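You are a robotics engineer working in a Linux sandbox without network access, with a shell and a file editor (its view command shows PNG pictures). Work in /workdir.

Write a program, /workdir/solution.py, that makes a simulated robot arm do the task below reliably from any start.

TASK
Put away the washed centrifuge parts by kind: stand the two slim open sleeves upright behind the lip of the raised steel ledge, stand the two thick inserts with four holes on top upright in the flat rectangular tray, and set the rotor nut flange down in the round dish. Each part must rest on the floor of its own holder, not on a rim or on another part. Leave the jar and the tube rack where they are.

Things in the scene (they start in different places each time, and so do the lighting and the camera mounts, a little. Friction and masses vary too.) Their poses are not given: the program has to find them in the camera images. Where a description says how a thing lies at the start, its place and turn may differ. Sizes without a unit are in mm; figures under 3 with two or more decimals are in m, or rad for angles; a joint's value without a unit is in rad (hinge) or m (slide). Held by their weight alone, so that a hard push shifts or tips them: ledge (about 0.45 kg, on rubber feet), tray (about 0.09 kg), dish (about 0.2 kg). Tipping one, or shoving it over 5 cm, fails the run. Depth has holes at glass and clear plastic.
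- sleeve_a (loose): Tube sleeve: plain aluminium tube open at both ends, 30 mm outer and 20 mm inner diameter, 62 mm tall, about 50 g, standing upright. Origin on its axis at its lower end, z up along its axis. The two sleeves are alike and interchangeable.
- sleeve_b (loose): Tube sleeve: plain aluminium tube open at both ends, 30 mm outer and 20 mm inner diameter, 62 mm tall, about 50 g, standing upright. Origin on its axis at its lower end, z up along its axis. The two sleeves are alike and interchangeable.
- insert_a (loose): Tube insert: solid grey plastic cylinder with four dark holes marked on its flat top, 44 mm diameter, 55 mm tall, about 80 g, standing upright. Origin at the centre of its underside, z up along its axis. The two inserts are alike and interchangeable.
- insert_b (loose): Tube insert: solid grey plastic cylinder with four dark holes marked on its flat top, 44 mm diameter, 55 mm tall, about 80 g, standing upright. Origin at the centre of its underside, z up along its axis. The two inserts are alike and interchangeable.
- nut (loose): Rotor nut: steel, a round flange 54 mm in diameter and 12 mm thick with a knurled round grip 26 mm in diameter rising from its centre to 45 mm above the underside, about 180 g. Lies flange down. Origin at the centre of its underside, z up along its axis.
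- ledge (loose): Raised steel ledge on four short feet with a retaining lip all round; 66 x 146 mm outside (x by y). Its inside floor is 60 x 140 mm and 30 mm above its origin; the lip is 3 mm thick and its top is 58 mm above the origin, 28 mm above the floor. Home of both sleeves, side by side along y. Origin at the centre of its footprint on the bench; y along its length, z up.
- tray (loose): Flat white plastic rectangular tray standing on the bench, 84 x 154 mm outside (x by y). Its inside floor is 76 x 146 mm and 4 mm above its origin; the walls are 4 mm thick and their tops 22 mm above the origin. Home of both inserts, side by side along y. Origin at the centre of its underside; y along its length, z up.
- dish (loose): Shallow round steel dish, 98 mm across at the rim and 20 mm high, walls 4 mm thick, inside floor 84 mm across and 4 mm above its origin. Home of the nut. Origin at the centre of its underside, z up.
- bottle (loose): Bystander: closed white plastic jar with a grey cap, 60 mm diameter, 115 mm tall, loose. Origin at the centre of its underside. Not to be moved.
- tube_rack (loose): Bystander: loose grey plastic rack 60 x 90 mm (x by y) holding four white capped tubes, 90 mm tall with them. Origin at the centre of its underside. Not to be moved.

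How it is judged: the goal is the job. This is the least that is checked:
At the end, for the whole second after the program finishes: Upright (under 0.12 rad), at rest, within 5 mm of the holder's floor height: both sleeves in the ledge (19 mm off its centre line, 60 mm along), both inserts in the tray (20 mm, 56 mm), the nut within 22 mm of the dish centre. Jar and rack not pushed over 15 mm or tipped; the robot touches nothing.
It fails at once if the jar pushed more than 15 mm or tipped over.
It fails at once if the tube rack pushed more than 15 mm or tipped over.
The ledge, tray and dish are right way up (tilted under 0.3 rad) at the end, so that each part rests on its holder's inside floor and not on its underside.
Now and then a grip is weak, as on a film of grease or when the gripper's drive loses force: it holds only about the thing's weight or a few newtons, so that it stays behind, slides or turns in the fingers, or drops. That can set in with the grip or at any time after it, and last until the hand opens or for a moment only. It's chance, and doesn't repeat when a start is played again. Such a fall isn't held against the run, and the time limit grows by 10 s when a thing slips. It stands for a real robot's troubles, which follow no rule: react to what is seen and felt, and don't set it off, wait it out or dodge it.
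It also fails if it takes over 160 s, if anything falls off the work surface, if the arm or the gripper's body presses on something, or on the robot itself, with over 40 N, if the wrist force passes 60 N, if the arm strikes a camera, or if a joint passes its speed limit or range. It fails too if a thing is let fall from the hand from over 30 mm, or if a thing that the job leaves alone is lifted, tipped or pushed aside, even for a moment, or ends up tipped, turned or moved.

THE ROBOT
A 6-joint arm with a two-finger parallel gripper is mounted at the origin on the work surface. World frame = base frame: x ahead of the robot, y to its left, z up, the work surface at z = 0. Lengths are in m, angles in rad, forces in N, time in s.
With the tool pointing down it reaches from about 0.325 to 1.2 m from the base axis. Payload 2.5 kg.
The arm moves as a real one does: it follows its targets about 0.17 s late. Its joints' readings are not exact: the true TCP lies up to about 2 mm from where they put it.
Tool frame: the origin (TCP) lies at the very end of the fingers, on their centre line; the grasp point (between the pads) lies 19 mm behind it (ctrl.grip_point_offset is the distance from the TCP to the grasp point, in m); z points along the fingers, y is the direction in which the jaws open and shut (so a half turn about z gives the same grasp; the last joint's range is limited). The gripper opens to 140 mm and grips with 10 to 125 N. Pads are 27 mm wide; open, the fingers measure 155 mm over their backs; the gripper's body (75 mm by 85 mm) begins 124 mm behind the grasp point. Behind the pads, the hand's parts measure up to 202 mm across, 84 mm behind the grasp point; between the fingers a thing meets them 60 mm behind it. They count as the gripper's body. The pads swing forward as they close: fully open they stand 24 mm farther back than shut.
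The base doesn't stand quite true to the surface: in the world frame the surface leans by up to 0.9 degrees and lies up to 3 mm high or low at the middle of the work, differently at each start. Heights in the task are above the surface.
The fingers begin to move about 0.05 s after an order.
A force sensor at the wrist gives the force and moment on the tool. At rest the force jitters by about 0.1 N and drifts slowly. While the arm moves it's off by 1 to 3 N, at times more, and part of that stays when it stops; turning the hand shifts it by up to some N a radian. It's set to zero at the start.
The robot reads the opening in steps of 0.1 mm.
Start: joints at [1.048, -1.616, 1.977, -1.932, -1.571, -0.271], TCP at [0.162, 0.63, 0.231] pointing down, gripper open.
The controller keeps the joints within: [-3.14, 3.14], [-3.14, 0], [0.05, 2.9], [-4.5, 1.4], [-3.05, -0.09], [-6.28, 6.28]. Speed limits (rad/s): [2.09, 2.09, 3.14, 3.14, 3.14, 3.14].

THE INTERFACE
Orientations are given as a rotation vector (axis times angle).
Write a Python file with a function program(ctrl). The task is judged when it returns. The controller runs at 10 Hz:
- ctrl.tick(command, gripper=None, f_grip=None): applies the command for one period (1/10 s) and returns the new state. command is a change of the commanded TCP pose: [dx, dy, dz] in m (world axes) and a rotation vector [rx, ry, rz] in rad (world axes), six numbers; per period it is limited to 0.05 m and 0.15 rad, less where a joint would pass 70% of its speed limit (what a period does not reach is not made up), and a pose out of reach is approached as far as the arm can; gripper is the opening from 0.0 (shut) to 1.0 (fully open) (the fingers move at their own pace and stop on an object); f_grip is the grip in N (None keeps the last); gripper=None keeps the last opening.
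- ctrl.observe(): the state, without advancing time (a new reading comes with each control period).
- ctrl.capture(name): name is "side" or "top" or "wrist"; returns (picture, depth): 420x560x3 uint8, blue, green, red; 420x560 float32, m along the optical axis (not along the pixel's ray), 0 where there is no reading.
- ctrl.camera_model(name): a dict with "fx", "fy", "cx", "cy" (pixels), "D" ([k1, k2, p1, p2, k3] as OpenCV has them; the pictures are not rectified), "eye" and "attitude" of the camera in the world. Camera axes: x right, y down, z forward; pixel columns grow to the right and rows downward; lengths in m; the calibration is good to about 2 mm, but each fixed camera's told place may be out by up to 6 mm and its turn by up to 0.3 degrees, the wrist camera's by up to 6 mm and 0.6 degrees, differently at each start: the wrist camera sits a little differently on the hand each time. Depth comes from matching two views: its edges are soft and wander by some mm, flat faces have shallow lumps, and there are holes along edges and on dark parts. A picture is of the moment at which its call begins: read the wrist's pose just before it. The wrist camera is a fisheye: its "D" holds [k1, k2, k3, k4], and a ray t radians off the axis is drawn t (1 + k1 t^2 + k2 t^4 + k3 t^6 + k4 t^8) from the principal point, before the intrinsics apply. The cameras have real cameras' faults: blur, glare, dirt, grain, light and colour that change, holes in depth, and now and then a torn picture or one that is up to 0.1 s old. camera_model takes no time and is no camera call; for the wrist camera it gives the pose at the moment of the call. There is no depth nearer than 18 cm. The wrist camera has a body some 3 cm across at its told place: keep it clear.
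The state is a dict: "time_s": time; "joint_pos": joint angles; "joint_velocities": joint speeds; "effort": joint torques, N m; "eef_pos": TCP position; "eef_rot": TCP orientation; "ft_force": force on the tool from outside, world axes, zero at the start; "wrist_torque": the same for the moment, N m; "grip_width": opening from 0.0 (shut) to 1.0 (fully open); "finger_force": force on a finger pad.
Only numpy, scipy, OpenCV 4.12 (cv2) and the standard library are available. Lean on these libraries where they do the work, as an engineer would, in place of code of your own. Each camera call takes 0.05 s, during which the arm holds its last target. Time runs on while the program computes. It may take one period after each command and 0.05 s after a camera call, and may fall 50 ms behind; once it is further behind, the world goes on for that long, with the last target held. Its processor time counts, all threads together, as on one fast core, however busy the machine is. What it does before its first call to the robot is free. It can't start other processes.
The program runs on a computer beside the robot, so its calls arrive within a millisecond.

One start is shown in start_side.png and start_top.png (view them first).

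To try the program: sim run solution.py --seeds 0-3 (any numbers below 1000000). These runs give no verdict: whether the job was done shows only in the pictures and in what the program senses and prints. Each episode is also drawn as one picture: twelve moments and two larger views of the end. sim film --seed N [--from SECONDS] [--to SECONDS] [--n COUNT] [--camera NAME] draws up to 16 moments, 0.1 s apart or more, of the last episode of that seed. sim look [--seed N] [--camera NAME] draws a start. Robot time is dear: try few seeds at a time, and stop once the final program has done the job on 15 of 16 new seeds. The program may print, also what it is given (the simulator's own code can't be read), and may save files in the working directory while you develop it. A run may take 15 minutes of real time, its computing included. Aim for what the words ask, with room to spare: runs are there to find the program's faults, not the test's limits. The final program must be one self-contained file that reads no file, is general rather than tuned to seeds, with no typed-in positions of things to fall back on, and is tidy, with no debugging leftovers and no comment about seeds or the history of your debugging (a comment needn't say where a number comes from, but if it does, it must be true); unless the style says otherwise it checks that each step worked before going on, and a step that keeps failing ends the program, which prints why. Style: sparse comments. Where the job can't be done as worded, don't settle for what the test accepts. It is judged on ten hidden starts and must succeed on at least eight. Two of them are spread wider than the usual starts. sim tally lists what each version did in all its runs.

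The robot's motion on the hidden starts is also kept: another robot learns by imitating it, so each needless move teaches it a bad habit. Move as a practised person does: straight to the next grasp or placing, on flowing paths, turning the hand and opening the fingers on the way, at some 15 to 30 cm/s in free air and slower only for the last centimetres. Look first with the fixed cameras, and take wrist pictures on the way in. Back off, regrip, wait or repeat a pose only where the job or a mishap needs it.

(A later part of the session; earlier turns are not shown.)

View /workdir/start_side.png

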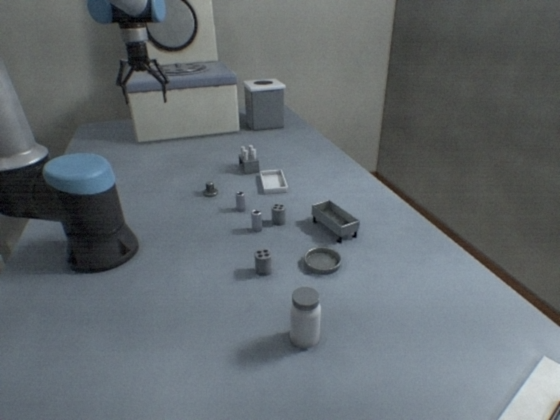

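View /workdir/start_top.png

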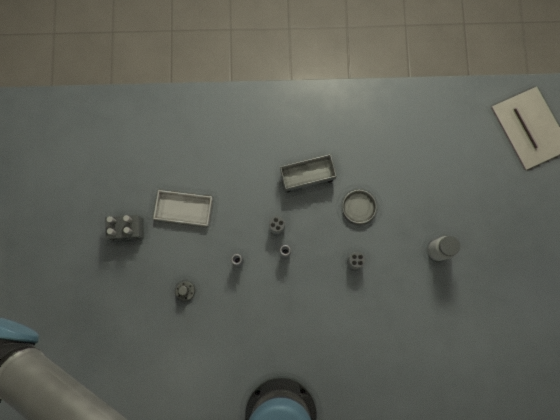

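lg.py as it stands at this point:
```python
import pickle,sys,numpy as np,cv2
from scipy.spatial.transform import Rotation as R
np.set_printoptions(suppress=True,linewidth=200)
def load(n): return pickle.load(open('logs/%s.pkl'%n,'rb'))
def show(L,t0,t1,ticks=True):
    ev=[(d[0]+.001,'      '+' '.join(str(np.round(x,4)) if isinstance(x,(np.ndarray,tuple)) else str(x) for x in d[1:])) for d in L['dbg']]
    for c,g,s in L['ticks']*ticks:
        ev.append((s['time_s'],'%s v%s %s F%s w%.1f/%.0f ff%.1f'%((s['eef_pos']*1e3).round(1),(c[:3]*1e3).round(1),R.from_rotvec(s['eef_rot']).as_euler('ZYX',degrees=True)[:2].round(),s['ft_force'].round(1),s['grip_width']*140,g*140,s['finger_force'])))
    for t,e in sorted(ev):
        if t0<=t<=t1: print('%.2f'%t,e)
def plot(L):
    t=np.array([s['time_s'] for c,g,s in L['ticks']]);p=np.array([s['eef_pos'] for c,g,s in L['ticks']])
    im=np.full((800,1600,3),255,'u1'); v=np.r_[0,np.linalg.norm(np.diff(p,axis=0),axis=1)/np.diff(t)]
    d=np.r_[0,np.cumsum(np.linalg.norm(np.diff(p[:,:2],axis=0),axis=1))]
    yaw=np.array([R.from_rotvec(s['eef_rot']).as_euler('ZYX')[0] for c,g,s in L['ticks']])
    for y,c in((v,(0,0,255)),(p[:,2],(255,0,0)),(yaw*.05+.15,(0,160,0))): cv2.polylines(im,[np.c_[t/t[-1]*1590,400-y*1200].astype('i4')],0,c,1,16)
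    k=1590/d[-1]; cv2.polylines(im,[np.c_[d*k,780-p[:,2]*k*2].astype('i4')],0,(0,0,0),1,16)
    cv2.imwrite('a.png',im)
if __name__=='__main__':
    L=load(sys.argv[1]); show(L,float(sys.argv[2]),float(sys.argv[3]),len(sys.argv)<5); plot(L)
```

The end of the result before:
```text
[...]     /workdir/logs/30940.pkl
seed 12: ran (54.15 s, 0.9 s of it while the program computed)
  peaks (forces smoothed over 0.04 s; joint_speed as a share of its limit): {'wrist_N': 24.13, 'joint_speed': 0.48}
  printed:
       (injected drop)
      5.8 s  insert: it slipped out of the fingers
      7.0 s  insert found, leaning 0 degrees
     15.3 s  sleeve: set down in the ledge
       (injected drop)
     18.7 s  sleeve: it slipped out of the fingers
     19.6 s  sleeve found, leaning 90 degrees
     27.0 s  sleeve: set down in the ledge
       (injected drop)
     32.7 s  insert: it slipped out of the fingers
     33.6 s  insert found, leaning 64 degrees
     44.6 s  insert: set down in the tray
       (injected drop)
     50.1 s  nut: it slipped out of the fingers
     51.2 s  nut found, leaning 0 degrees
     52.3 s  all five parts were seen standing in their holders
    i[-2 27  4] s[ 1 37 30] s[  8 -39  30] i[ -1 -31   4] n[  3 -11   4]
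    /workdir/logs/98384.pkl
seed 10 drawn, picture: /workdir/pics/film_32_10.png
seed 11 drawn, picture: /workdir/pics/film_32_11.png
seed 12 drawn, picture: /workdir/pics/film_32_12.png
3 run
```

```bash
cd /workdir; python3 lg.py 70020 20 21.5 | cut -c1-170;echo; python3 lg.py 70020 36 48 | cut -c1-220 | awk 'NR<12||NR>28'; python3 lg.py 70020 57 59.5 | cut -c1-220; echo; python3 lg.py 30940 3.4 5.6 | cut -c1-170;  python3 lg.py 30940 35.8 38.3 | cut -c1-170
```

```text
20.07 [ 453.3 -247.1   22.9] v[0. 0. 0.] [6. 0.] F[ 0.8  1.1 -0.4] w68.0/68 ff0.0
20.17 [ 453.3 -247.2   22.4] v[0. 0. 0.] [6. 0.] F[ 1.1  1.  -0.4] w58.1/0 ff0.0
20.27 [ 453.6 -247.4   22.4] v[0. 0. 0.] [ 6. -0.] F[0.5 1.9 4.9] w43.0/0 ff21.6
20.37 [ 453.6 -247.4   22.4] v[0. 0. 0.] [ 6. -0.] F[0.3 1.8 6.4] w43.0/0 ff21.6
20.47 [ 453.4 -247.3   22.4] v[0.  0.  2.2] [ 6. -0.] F[ 0.9  0.6 -1. ] w42.8/0 ff17.6
20.57 [ 453.4 -247.2   23. ] v[ 0.1 -0.1 -1.9] [6. 0.] F[ 1.   0.8 -0.3] w43.0/0 ff13.5
20.67 [ 453.4 -247.2   22.9] v[0. 0. 0.] [ 6. -0.] F[ 1.3  0.9 -0.9] w43.1/0 ff11.4
20.67       hold Hold(x=np.float64(0.0004075446912346671), z=np.float64(-0.0047057267302642244), lean=np.float64(0.0053962147133365355), turn=0.0) 0.97
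20.82 [ 453.4 -247.2   22.5] v[0. 0. 0.] [ 6. -0.] F[1.  0.9 0.2] w52.7/55 ff0.0
20.92 [ 453.4 -247.3   22.4] v[0. 0. 0.] [ 6. -0.] F[ 0.9  0.9 -0.1] w55.0/55 ff0.0
20.92       grasp insert [ 0.4534 -0.2472  0.    ] Grasp(yaw=np.float64(0.10420914131520354), pitch=0, along=0.023, offset=(0, 0, 0), width=0.044, gap=0.024, lay_pitch=No
21.02 [ 453.4 -247.3   22.4] v[-0.  0.  0.] [ 6. -0.] F[1.  1.  0.1] w55.0/55 ff0.0
21.12 [ 453.4 -247.3   22.4] v[-0.  0.  0.] [ 6. -0.] F[1.  0.9 0.1] w64.9/68 ff0.0
21.27 [ 453.4 -247.2   22.4] v[ 0.4 -0.2 -0.3] [ 6. -0.] F[0.9 1.  0. ] w68.0/68 ff0.0
21.37 [ 453.6 -247.3   22.2] v[ 0.1 -0.1 -0. ] [ 6. -0.] F[1.  0.9 0.1] w68.0/68 ff0.0
21.47 [ 453.8 -247.4   22.1] v[0. 0. 0.] [ 6. -0.] F[ 1.1  0.9 -0.1] w58.1/0 ff0.0

36.12 [598.  183.4 117.3] v[-12.5   0.7   1.7] [-8. -0.] F[1.9 0.4 0.6] w53.7/54 ff0.0
36.22 [587.7 184.  119.2] v[-3.2  0.2  0. ] [-8. -0.] F[0.8 1.7 0.6] w53.7/54 ff0.0
36.32 [581.  184.4 120.1] v[0. 0. 0.] [-8. -0.] F[0.9 1.  0.8] w53.7/54 ff0.0
36.42 [578.  184.6 120.4] v[0. 0. 0.] [-8. -0.] F[ 1.7  0.8 -0. ] w53.7/54 ff0.0
36.42       ident [0.6261 0.1739 0.0445] [ 0.2175  0.976  -0.0079]
36.57 [576.6 184.6 120.5] v[0. 0. 0.] [-8. -0.] F[1.3 0.9 0. ] w53.7/54 ff0.0
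36.57       grasp sleeve [0.6259 0.1738 0.0444] Grasp(yaw=np.float64(1.3430117723661015), pitch=-0.6, along=0.012399999999999994, offset=array([0.   , 0.   , 0.007]), width=0.03, gap=0.009, lay_pitch=None)
36.57       ident [0.6252 0.1722 0.0444] [ 0.2341  0.9722 -0.0067]
37.15 [576.3 184.6 120.6] v[0.5 0.  0. ] [-8. -0.] F[1.3 0.7 0.1] w53.7/54 ff0.0
37.25 [576.8 184.6 120.6] v[1.8 0.2 0. ] [-7. -0.] F[ 1.4  1.  -0. ] w53.7/54 ff0.0
37.40 [578.4 184.8 120.5] v[ 3.1  0.3 -0.1] [-4. -1.] F[2.1 1.2 0.9] w53.7/54 ff0.0
39.55 [629.6 190.   59.9] v[ 0.1  0.2 -4. ] [ 77. -34.] F[-0.1 -0.3  0.2] w39.1/39 ff0.0
39.65 [629.7 190.1  56.4] v[ 0.   0.  -3.3] [ 77. -34.] F[-0.1  0.4 -0.3] w39.1/39 ff0.0
39.80 [629.7 190.2  52. ] v[ 0.   0.1 -2.9] [ 77. -34.] F[0.5 0.4 0. ] w39.1/39 ff0.0
39.90 [629.8 190.3  49.5] v[ 0.   0.  -2.4] [ 77. -34.] F[-0.2  0.2  0. ] w39.1/39 ff0.0
40.00 [629.8 190.3  47.1] v[ 0.   0.  -1.9] [ 77. -34.] F[0.1 0.7 0.3] w39.1/39 ff0.0
40.10 [629.8 190.4  45. ] v[ 0.   0.  -1.6] [ 77. -34.] F[-0.  -0.1  0.6] w39.1/39 ff0.0
40.20 [629.8 190.4  43.1] v[ 0.   0.  -1.3] [ 77. -34.] F[0.1 0.3 0.4] w39.1/39 ff0.0
40.30 [629.8 190.4  41.6] v[ 0.   0.  -1.1] [ 77. -34.] F[0.4 0.4 0.3] w39.1/39 ff0.0
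40.40 [629.8 190.4  40.3] v[ 0.   0.  -0.8] [ 77. -34.] F[0.1 0.2 0.3] w39.1/39 ff0.1
40.50 [629.8 190.4  39.4] v[0. 0. 0.] [ 77. -34.] F[-1.1  0.1  0.6] w29.0/0 ff0.5
40.60 [630.2 190.4  39.4] v[0. 0. 0.] [ 77. -34.] F[-0.9  0.3  8.4] w27.5/0 ff23.9
40.70 [630.3 190.4  39.3] v[0. 0. 0.] [ 77. -34.] F[-1.   0.2  9.5] w27.5/0 ff23.9
40.80 [630.3 190.4  39.5] v[0.  0.  2.2] [ 77. -34.] F[0.6 0.7 3.6] w27.5/0 ff23.5
40.90 [629.7 190.4  40.6] v[0. 0. 8.] [ 77. -34.] F[ 0.1  0.  -1.1] w27.5/0 ff23.2
41.00 [629.6 190.4  46. ] v[ 0.   0.  13.8] [ 77. -34.] F[-0.8  0.3 -1.8] w27.5/0 ff23.2
41.00       hold Hold(x=np.float64(0.018761702914395557), z=np.float64(0.006598973832572305), lean=np.float64(-0.9690450226623025), turn=0.0) 0.95
41.15 [630.2 190.3  56.1] v[ -0.2   0.  -16.7] [ 77. -34.] F[0.2 0.2 1.9] w27.5/0 ff23.2
41.25 [630.  190.3  52. ] v[0. 0. 0.] [ 77. -34.] F[ 0.2 -0.2 -0.2] w27.5/0 ff23.2
41.25       hold Hold(x=np.float64(0.0190337610143303), z=np.float64(0.0067140807802616165), lean=np.float64(-0.9686384952440081), turn=0.0) 0.94
41.40 [629.5 190.4  47.3] v[0. 0. 0.] [ 77. -34.] F[-0.4  0.  -1.1] w27.5/0 ff23.2
41.50 [629.5 190.4  46.4] v[0. 0. 0.] [ 77. -34.] F[ 0.1  0.2 -0.5] w27.5/0 ff23.2
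41.60 [629.6 190.4  45.9] v[ 0.   0.  -2.8] [ 77. -34.] F[-0.1 -0.1 -0.3] w27.5/0 ff23.2
41.70 [629.6 190.4  44.3] v[ 0.   0.  -2.3] [ 77. -34.] F[ 0.4  0.1 -0.4] w27.5/0 ff23.2
41.80 [629.6 190.4  42.3] v[ 0.   0.  -1.9] [ 77. -34.] F[ 0.2  0.5 -0.8] w27.5/0 ff23.2
41.90 [629.5 190.4  40.3] v[ 0.   0.  -1.6] [ 77. -34.] F[-0.1  0.2 -0.3] w27.5/0 ff23.2
42.00 [630.1 190.5  39.1] v[ 0.   0.  -1.3] [ 77. -34.] F[-1.6 -0.2 18.7] w27.5/0 ff24.6
42.10 [631.1 190.5  39. ] v[0.6 0.1 3.4] [ 77. -34.] F[-2.1  0.2 23.1] w27.5/0 ff25.0
42.20 [631.  190.5  39.3] v[ 1.   0.  -0.1] [ 77. -34.] F[1.1 0.9 7.8] w27.5/0 ff23.8
42.30 [630.9 190.5  39.2] v[0. 0. 0.] [ 77. -34.] F[-0.1  0.2 -0.3] w37.2/39 ff0.0
42.40 [631.  190.5  39.2] v[0. 0. 0.] [ 77. -34.] F[-0.1  0.3  0.1] w39.5/39 ff0.0
42.40       grasp sleeve [0.6265 0.1744 0.0442] Grasp(yaw=np.float64(1.3761309575475984), pitch=-0.8, along=0.021699999999999997, offset=array([0.   , 0.   , 0.007]), width=0.03, gap=0.009, lay_pitch=None)
42.67 [631.1 190.5  39.5] v[0.  0.  2.2] [ 77. -34.] F[-0.1  0.3 -0.4] w39.5/39 ff0.0
42.77 [631.  190.5  41.3] v[0. 0. 8.] [ 77. -34.] F[-0.   0.2 -0.7] w39.5/39 ff0.0
42.92 [631.  190.5  48.2] v[ 0.   0.  13.8] [ 77. -34.] F[-0.2  0.4 -1. ] w39.5/39 ff0.0
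43.02 [631.  190.5  57.2] v[ 0.   0.  14.2] [ 77. -34.] F[0.3 0.7 0.1] w39.5/39 ff0.0
43.12 [631.3 190.5  68.9] v[0.2 0.9 9. ] [ 77. -35.] F[-0.4  1.4  0.5] w39.5/39 ff0.0
43.27 [631.6 191.5  82.2] v[0.6 2.7 3.2] [ 77. -36.] F[0.3 1.1 1.3] w39.5/39 ff0.0
43.37 [631.7 193.4  86.5] v[0.7 3.5 0.4] [ 78. -37.] F[-0.2  0.8  1.5] w39.1/39 ff0.0
43.47 [632.  196.2  87.8] v[ 0.5  2.4 -5. ] [ 78. -40.] F[0.2 0.7 0.3] w39.1/39 ff0.0
43.62 [632.7 199.1  84.9] v[ 0.4  0.8 -8.3] [ 79. -44.] F[-0.3  0.4  0.9] w39.1/39 ff0.0
43.72 [633.2 200.   80.1] v[ 0.1  0.  -6.9] [ 79. -45.] F[ 0.1 -0.2 -0.1] w39.1/39 ff0.0
43.87 [633.4 200.6  72.1] v[-0.5 -0.1 -5.8] [ 79. -46.] F[0.1 0.6 0.3] w39.1/39 ff0.0
43.97 [633.3 200.7  67.2] v[-0.1 -0.  -4.8] [ 79. -46.] F[-0.3  0.6  0.2] w39.1/39 ff0.0
44.12 [633.1 200.7  61. ] v[ 0.4  0.2 -4. ] [ 79. -46.] F[ 0.1  0.5 -0.1] w39.1/39 ff0.0
44.22 [633.2 200.9  57.5] v[ 0.1  0.1 -3.4] [ 79. -46.] F[0.2 0.2 0.7] w39.1/39 ff0.0
44.37 [633.4 200.9  53.1] v[ 0.  -0.1 -2.8] [ 79. -46.] F[-0.  -0.1  0.1] w39.1/39 ff0.0
44.47 [633.5 200.9  50.7] v[ 0.  -0.  -2.3] [ 79. -46.] F[-0.6 -0.2  0.8] w38.9/39 ff0.3
44.57 [633.5 200.9  48.3] v[ 0.  -0.  -1.9] [ 79. -46.] F[-1.5  0.6  1.4] w38.9/39 ff0.8
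44.67 [633.5 200.9  46.2] v[ 0.  -0.  -1.6] [ 79. -46.] F[-1.3  0.6  1.8] w38.9/39 ff0.9
44.77 [633.5 200.9  44.3] v[ 0.  -0.  -1.3] [ 79. -46.] F[-1.5  0.6  2.3] w38.9/39 ff1.0
44.87 [633.5 200.9  42.8] v[ 0.  -0.  -1.1] [ 79. -46.] F[-2.   0.3  1.9] w38.9/39 ff1.1
44.97 [633.5 200.9  41.5] v[ 0.  -0.  -0.8] [ 79. -46.] F[-2.   0.5  1.8] w38.9/39 ff1.2
45.07 [633.5 200.8  40.6] v[0. 0. 0.] [ 79. -46.] F[-4.9  0.1  5.2] w29.1/0 ff3.2
45.17 [633.8 200.9  40.6] v[0. 0. 0.] [ 79. -46.] F[-6.6 -1.1 15.3] w27.7/0 ff24.5
45.27 [633.9 201.   40.5] v[0. 0. 0.] [ 79. -46.] F[-7.  -1.  16.5] w27.7/0 ff24.7
45.37 [633.8 200.9  40.7] v[0.  0.  2.2] [ 79. -46.] F[-3.6  0.7  9.1] w27.7/0 ff24.2
45.47 [633.5 200.8  41.9] v[0. 0. 8.] [ 79. -46.] F[ 0.2  0.5 -0.6] w27.7/0 ff23.0
45.57 [633.4 200.8  47.2] v[ 0.   0.  13.8] [ 79. -46.] F[ 1.   0.8 -0.4] w27.7/0 ff23.0
45.57       hold Hold(x=np.float64(0.00892886137261196), z=np.float64(0.0029603062004098105), lean=np.float64(-0.7734934159705877), turn=0.0) 0.92
45.72 [634.  200.7  57.3] v[ -0.2   0.  -16.6] [ 79. -46.] F[0.1 0.4 1.9] w27.7/0 ff23.0
45.82 [633.7 200.7  53.2] v[0. 0. 0.] [ 79. -46.] F[-0.3  0.7 -0.5] w27.7/0 ff23.0
45.82       hold Hold(x=np.float64(0.00939853866673864), z=np.float64(0.003555085332097252), lean=np.float64(-0.7771610157899906), turn=0.0) 0.92
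45.97 [633.3 200.8  48.6] v[0. 0. 0.] [ 79. -46.] F[-0.   0.8 -0. ] w27.7/0 ff23.0
46.07 [633.3 200.8  47.7] v[0. 0. 0.] [ 79. -46.] F[-0.1  0.6 -0.3] w27.7/0 ff23.0
46.17 [633.4 200.8  47.1] v[ 0.   0.  -2.8] [ 79. -46.] F[ 0.   0.3 -0. ] w27.7/0 ff23.0
46.27 [633.4 200.8  45.5] v[ 0.   0.  -2.4] [ 79. -46.] F[-0.1  0.5  0.1] w27.7/0 ff23.0
46.37 [633.4 200.8  43.4] v[ 0.  0. -2.] [ 79. -46.] F[0.1 0.5 0.3] w27.7/0 ff23.0
46.47 [633.4 200.8  41.4] v[ 0.   0.  -1.6] [ 79. -46.] F[ 0.3  0.5 -0.1] w27.7/0 ff23.0
46.57 [634.  200.9  40.3] v[ 0.   0.  -1.4] [ 79. -46.] F[-9.2 -3.4 29. ] w27.7/0 ff26.1
46.67 [634.7 201.   40.2] v[0.6 0.1 3.6] [ 79. -46.] F[-10.   -2.1  35.8] w27.7/0 ff26.6
46.77 [634.6 201.1  40.5] v[ 0.8  0.1 -0.1] [ 79. -46.] F[-3.7  1.5 15.7] w27.7/0 ff24.8
46.87 [634.7 201.   40.6] v[0. 0. 0.] [ 79. -46.] F[-4.9  2.7  2.1] w37.3/40 ff5.0
46.97 [634.6 201.   40.4] v[0. 0. 0.] [ 79. -46.] F[-1.1 -0.1  1.7] w39.5/40 ff6.2
46.97       grasp sleeve [0.6286 0.1745 0.0443] Grasp(yaw=np.float64(1.3867872192680153), pitch=-0.6, along=0.02976, offset=array([ 0.    , -0.0035,  0.007 ]), width=0.03, gap=0.009, lay_pitch=None)
47.39 [634.6 201.   40.6] v[0.  0.  2.2] [ 79. -46.] F[-0.6  0.5 -2. ] w39.5/40 ff4.9
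47.49 [634.4 201.1  42.3] v[0. 0. 8.] [ 79. -46.] F[-0.9  0.6 -1. ] w39.6/40 ff0.7
47.64 [634.5 201.1  49.3] v[ 0.   0.  13.8] [ 79. -46.] F[-0.3  1.1 -1.3] w39.8/40 ff0.2
47.74 [634.7 201.   58.4] v[ 0.  0. 14.] [ 79. -46.] F[-0.1  0.1 -0.1] w39.8/40 ff0.0
47.84 [634.8 201.   69.9] v[-0.1  0.6  8.6] [ 79. -46.] F[0.2 0.6 0.2] w39.8/40 ff0.0
47.99 [634.8 201.5  82.5] v[-0.4  1.6  2.8] [ 79. -45.] F[-0.6 -1.2  0.5] w39.8/40 ff0.0
57.08 [631.2 201.1  42.5] v[-0.8 -0.2  8. ] [ 78. -46.] F[ 0.6  0.5 -0.4] w39.1/39 ff0.0
57.23 [630.6 201.   49.6] v[-2.7  1.1 13.8] [ 79. -46.] F[ 0.   0.4 -1.1] w39.1/39 ff0.0
57.33 [629.2 201.5  58.6] v[-0.7  0.4 14. ] [ 80. -46.] F[ 0.4  0.4 -1.8] w39.1/39 ff0.0
57.48 [627.9 202.1  73.7] v[-0.2  0.5  8.5] [ 81. -46.] F[1.5 0.3 0.6] w39.1/39 ff0.0
57.58 [627.5 202.5  80.9] v[-0.1  0.2 -2.3] [ 81. -46.] F[0.7 1.1 1.3] w39.1/39 ff0.0
57.73 [627.2 202.8  83.5] v[-0.  -0.4 -8.1] [ 81. -46.] F[0.  0.9 1.3] w39.1/39 ff0.0
57.83 [627.1 202.6  79.7] v[-0.  -0.1 -6.9] [ 81. -46.] F[-0.2  0.4  0.5] w39.1/39 ff0.0
57.98 [626.8 202.5  72.1] v[-0.  -0.  -5.8] [ 81. -46.] F[-0.3  0.2  0.6] w39.1/39 ff0.0
58.08 [626.9 202.4  67.4] v[-0.  -0.  -4.8] [ 81. -46.] F[0.3 0.5 0.2] w39.1/39 ff0.0
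58.23 [626.8 202.5  61.1] v[-0.   0.4 -4.1] [ 81. -46.] F[0.1 0.2 0. ] w39.1/39 ff0.0
58.33 [626.8 202.7  57.6] v[-0.   0.1 -3.4] [ 81. -46.] F[ 0.2 -0.1  0.1] w39.1/39 ff0.0
58.48 [626.8 202.9  53.2] v[-0.1 -0.1 -2.7] [ 81. -46.] F[ 0.  -0.3  0.2] w39.1/39 ff0.0
58.58 [626.8 202.9  50.7] v[-0.  -0.  -2.3] [ 81. -46.] F[-0.3  0.2 -0.2] w39.1/39 ff0.0
58.68 [626.7 202.8  48.4] v[-0.  -0.  -1.9] [ 81. -46.] F[-0.2  0.5  0.5] w39.1/39 ff0.0
58.78 [626.7 202.8  46.3] v[-0.  -0.  -1.6] [ 81. -46.] F[-0.1  0.5  0.8] w39.1/39 ff0.2
58.88 [627.  202.8  44.7] v[-0.  -0.  -1.3] [ 81. -46.] F[1.3 0.1 4.3] w38.9/39 ff1.7
58.98 [627.3 202.7  43.5] v[-0.  -0.  -1.1] [ 81. -46.] F[ 1.9 -0.1  7.6] w38.9/39 ff2.8
59.08 [627.4 202.7  42.7] v[ 0.6 -0.1  2.9] [ 81. -46.] F[2.1 0.1 7. ] w38.9/39 ff2.8
59.18 [627.5 202.7  43.4] v[0.  0.  2.2] [ 81. -46.] F[2.  0.5 1.1] w38.9/39 ff1.1
59.28 [627.2 202.7  45.4] v[0. 0. 8.] [ 81. -46.] F[ 0.1  0.5 -0.7] w38.9/39 ff0.0
59.38 [627.1 202.7  51. ] v[ 0.   0.  13.8] [ 81. -46.] F[-0.1  0.7  0.1] w38.9/39 ff0.0

3.48 [390.5 316.3  11.7] v[-0.  0.  0.] [0. 0.] F[-0.7  1.3  0.2] w50.0/50 ff0.0
3.58 [390.5 316.4  10.5] v[0. 0. 0.] [0. 0.] F[-1.1  1.1  0.1] w40.1/0 ff0.0
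3.68 [390.9 316.5  10.4] v[0. 0. 0.] [ 0. -0.] F[-2.9  0.7  7.6] w24.5/0 ff22.3
3.78 [391.  316.6  10.3] v[0. 0. 0.] [ 0. -0.] F[-3.1  0.4  9.7] w24.5/0 ff22.4
3.88 [390.8 316.5  10.3] v[0.  0.  2.2] [-0. -0.] F[-0.8  1.6 -0.8] w25.1/0 ff11.8
3.98 [390.6 316.4  10.9] v[ 0.2  0.1 -1.8] [ 0. -0.] F[-1.   1.  -0.2] w25.3/0 ff8.3
4.08 [390.7 316.5  10.8] v[0. 0. 0.] [-0. -0.] F[-1.2  0.9  0.9] w25.3/0 ff8.1
4.08       hold Hold(x=np.float64(0.0012824830226642317), z=np.float64(-0.005288379431156931), lean=np.float64(0.006248745185538904), turn=0.0) 0.98
4.23 [390.8 316.5  10.4] v[0. 0. 0.] [-0. -0.] F[-1.   1.3  0.1] w34.7/37 ff0.0
4.33 [390.8 316.5  10.4] v[0. 0. 0.] [-0. -0.] F[-1.   1.   0.1] w36.6/37 ff0.0
4.33       grasp nut [0.3906 0.3164 0.    ] Grasp(yaw=np.float64(-1.7552968172296346e-06), pitch=0, along=0.017, offset=(0, 0, 0), width=0.026, gap=0.024, lay_pitch=None)
4.43 [390.8 316.5  10.3] v[-0.1 -0.   0. ] [ 0. -0.] F[-1.   1.2  0.1] w36.6/37 ff0.0
4.53 [390.7 316.5  10.3] v[-0.1 -0.   0. ] [-0. -0.] F[-1.1  1.2  0.3] w46.5/50 ff0.0
4.68 [390.9 316.4  10.3] v[ 1.8 -0.2 -0.3] [-0. -0.] F[-1.1  1.2  0.1] w50.0/50 ff0.0
4.78 [391.7 316.3  10.2] v[ 0.6 -0.1  0. ] [-0. -0.] F[-1.   1.2  0. ] w50.0/50 ff0.0
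4.88 [392.4 316.2  10.1] v[0. 0. 0.] [-0. -0.] F[-0.9  1.1  0.1] w40.1/0 ff0.0
4.98 [393.  316.3  10.2] v[0. 0. 0.] [ 0. -0.] F[-2.   1.5  2.3] w24.5/0 ff22.1
5.08 [393.1 316.2  10.2] v[0. 0. 0.] [ 0. -0.] F[-2.1  1.3  3.9] w24.5/0 ff22.2
5.18 [393.  316.2  10.3] v[0.  0.  2.2] [-0. -0.] F[-1.1  1.4 -2.6] w24.5/0 ff21.7
5.28 [392.6 316.   11.8] v[0. 0. 8.] [-0.  0.] F[-0.9  1.  -3. ] w24.5/0 ff21.7
5.38 [392.6 315.9  17.2] v[ 0.8 -0.7 13.8] [-0.  0.] F[-1.2  1.5 -3.2] w24.5/0 ff21.7
5.38       hold Hold(x=np.float64(-0.0008850345140342412), z=np.float64(-0.005739341515417612), lean=np.float64(0.010630612224012246), turn=0.0) 0.99
5.53 [393.7 315.3  30.4] v[ 3.5 -3.1 16.2] [0. 0.] F[-1.1  2.4 -2.5] w24.5/0 ff21.7
35.93 [561.6 187.5 101.4] v[10.1 27.2  0. ] [-10.  -0.] F[-1.8  1.2 -0.1] w28.8/0 ff21.6
36.03 [569.9 209.8 101.4] v[ 9.9 26.6  0. ] [-10.  -0.] F[-1.1 -0.2 -0.4] w28.8/0 ff21.6
36.13 [579.2 234.3 101.5] v[ 9.  24.2  0. ] [-10.  -0.] F[-0.7  0.8 -1.3] w28.8/0 ff21.6
36.13       hold Hold(x=np.float64(0.0007710241828780677), z=np.float64(-0.006332315384827341), lean=np.float64(0.004158737871621023), turn=0.0) 0.95
36.28 [590.6 265.7 101.4] v[ 7.2 19.4  0. ] [-10.  -0.] F[ 0.   1.9 -0.6] w28.8/0 ff21.6
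36.38 [596.9 282.8 101.3] v[ 4.8 13.   0. ] [-10.  -0.] F[-0.2  2.2 -0.6] w38.1/40 ff0.0
36.38       hold Hold(x=np.float64(0.0009563046437959114), z=np.float64(0.0006422645679387391), lean=np.float64(0.008005582217602218), turn=0.0) 0.96
36.53 [603.5 301.7 101.7] v[1.7 6.9 5. ] [-10.  -0.] F[-0.5  1.4 -0.6] w30.2/0 ff10.4
36.53       hold Hold(x=np.float64(0.0009969859822798997), z=np.float64(0.01972054897595713), lean=np.float64(-0.04379694916101107), turn=0.0) 0.92
36.68 [606.5 311.6 104.8] v[0.6 2.4 1. ] [-10.  -0.] F[-1.2  0.9 -0.4] w29.0/0 ff22.6
36.68       hold Hold(x=np.float64(0.0009488230940084765), z=np.float64(0.019038491784606162), lean=np.float64(-0.04576745399570845), turn=0.0) 0.93
36.83 [607.6 315.9 107. ] v[-0.1  0.   6. ] [-10.  -0.] F[-0.8  0.8 -1.4] w29.0/0 ff22.6
36.93 [607.8 316.8 110.6] v[-0.  0.  6.] [-10.  -0.] F[-1.4  1.2 -1. ] w29.0/0 ff22.6
36.93       hold Hold(x=np.float64(0.000550532905726129), z=np.float64(0.019023047269995316), lean=np.float64(-0.03741017366510402), turn=0.0) 0.91
37.08 [608.  317.3 116.9] v[-0.   0.   2.3] [-10.  -0.] F[-1.1  1.3 -0.3] w29.0/0 ff22.6
37.18 [608.2 317.5 118.6] v[ 0.2  0.4 -9.3] [-10.  -0.] F[-1.   1.3  0.9] w29.0/0 ff22.7
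37.28 [608.4 317.7 114.4] v[ -0.    0.  -14.8] [-10.  -0.] F[-1.4  2.1  0.7] w29.0/0 ff22.7
37.28       hold Hold(x=np.float64(0.0011319630150372943), z=np.float64(0.01935998274373067), lean=np.float64(-0.06304080706048702), turn=0.0) 0.95
37.43 [608.1 317.8 101.5] v[-0.   0.  -9.1] [-10.  -0.] F[-0.7  1.7  0.6] w29.0/0 ff22.6
37.53 [608.1 317.8  93.7] v[-0.   0.  -5.5] [-10.  -0.] F[-1.8  1.  -1. ] w29.0/0 ff22.6
37.63 [608.1 317.8  87.1] v[-0.   0.  -3.3] [-10.  -0.] F[-0.5  1.6 -0.5] w29.0/0 ff22.6
37.73 [608.  317.8  82.4] v[-0.  0. -2.] [-10.  -0.] F[-1.2  0.7 -0.8] w29.0/0 ff22.6
37.83 [608.  317.8  79.3] v[-0.  0. -1.] [-10.  -0.] F[-1.6  1.7 -0.5] w29.0/0 ff22.6
37.93 [608.4 317.9  77.8] v[-0.   0.  -0.8] [-10.  -0.] F[-1.6  0.4 10.5] w29.0/0 ff24.1
38.03 [609.2 317.9  77.7] v[0.3 0.  2.6] [-10.  -0.] F[-1.7 -0.4 13.5] w29.0/0 ff24.7
38.03       miss touched [ 0.001   0.0001  0.0013 -0.0001 -0.0021]
38.03       miss touched [ 0.001   0.0001  0.0013 -0.0001 -0.0021]
38.13 [608.7 317.9  77.8] v[0. 0. 0.] [-10.  -0.] F[-1.2  1.2 -0.5] w38.2/40 ff0.0
38.23 [608.4 317.9  77.8] v[0. 0. 0.] [-10.  -0.] F[-1.4  1.4  0. ] w39.8/40 ff0.0
```

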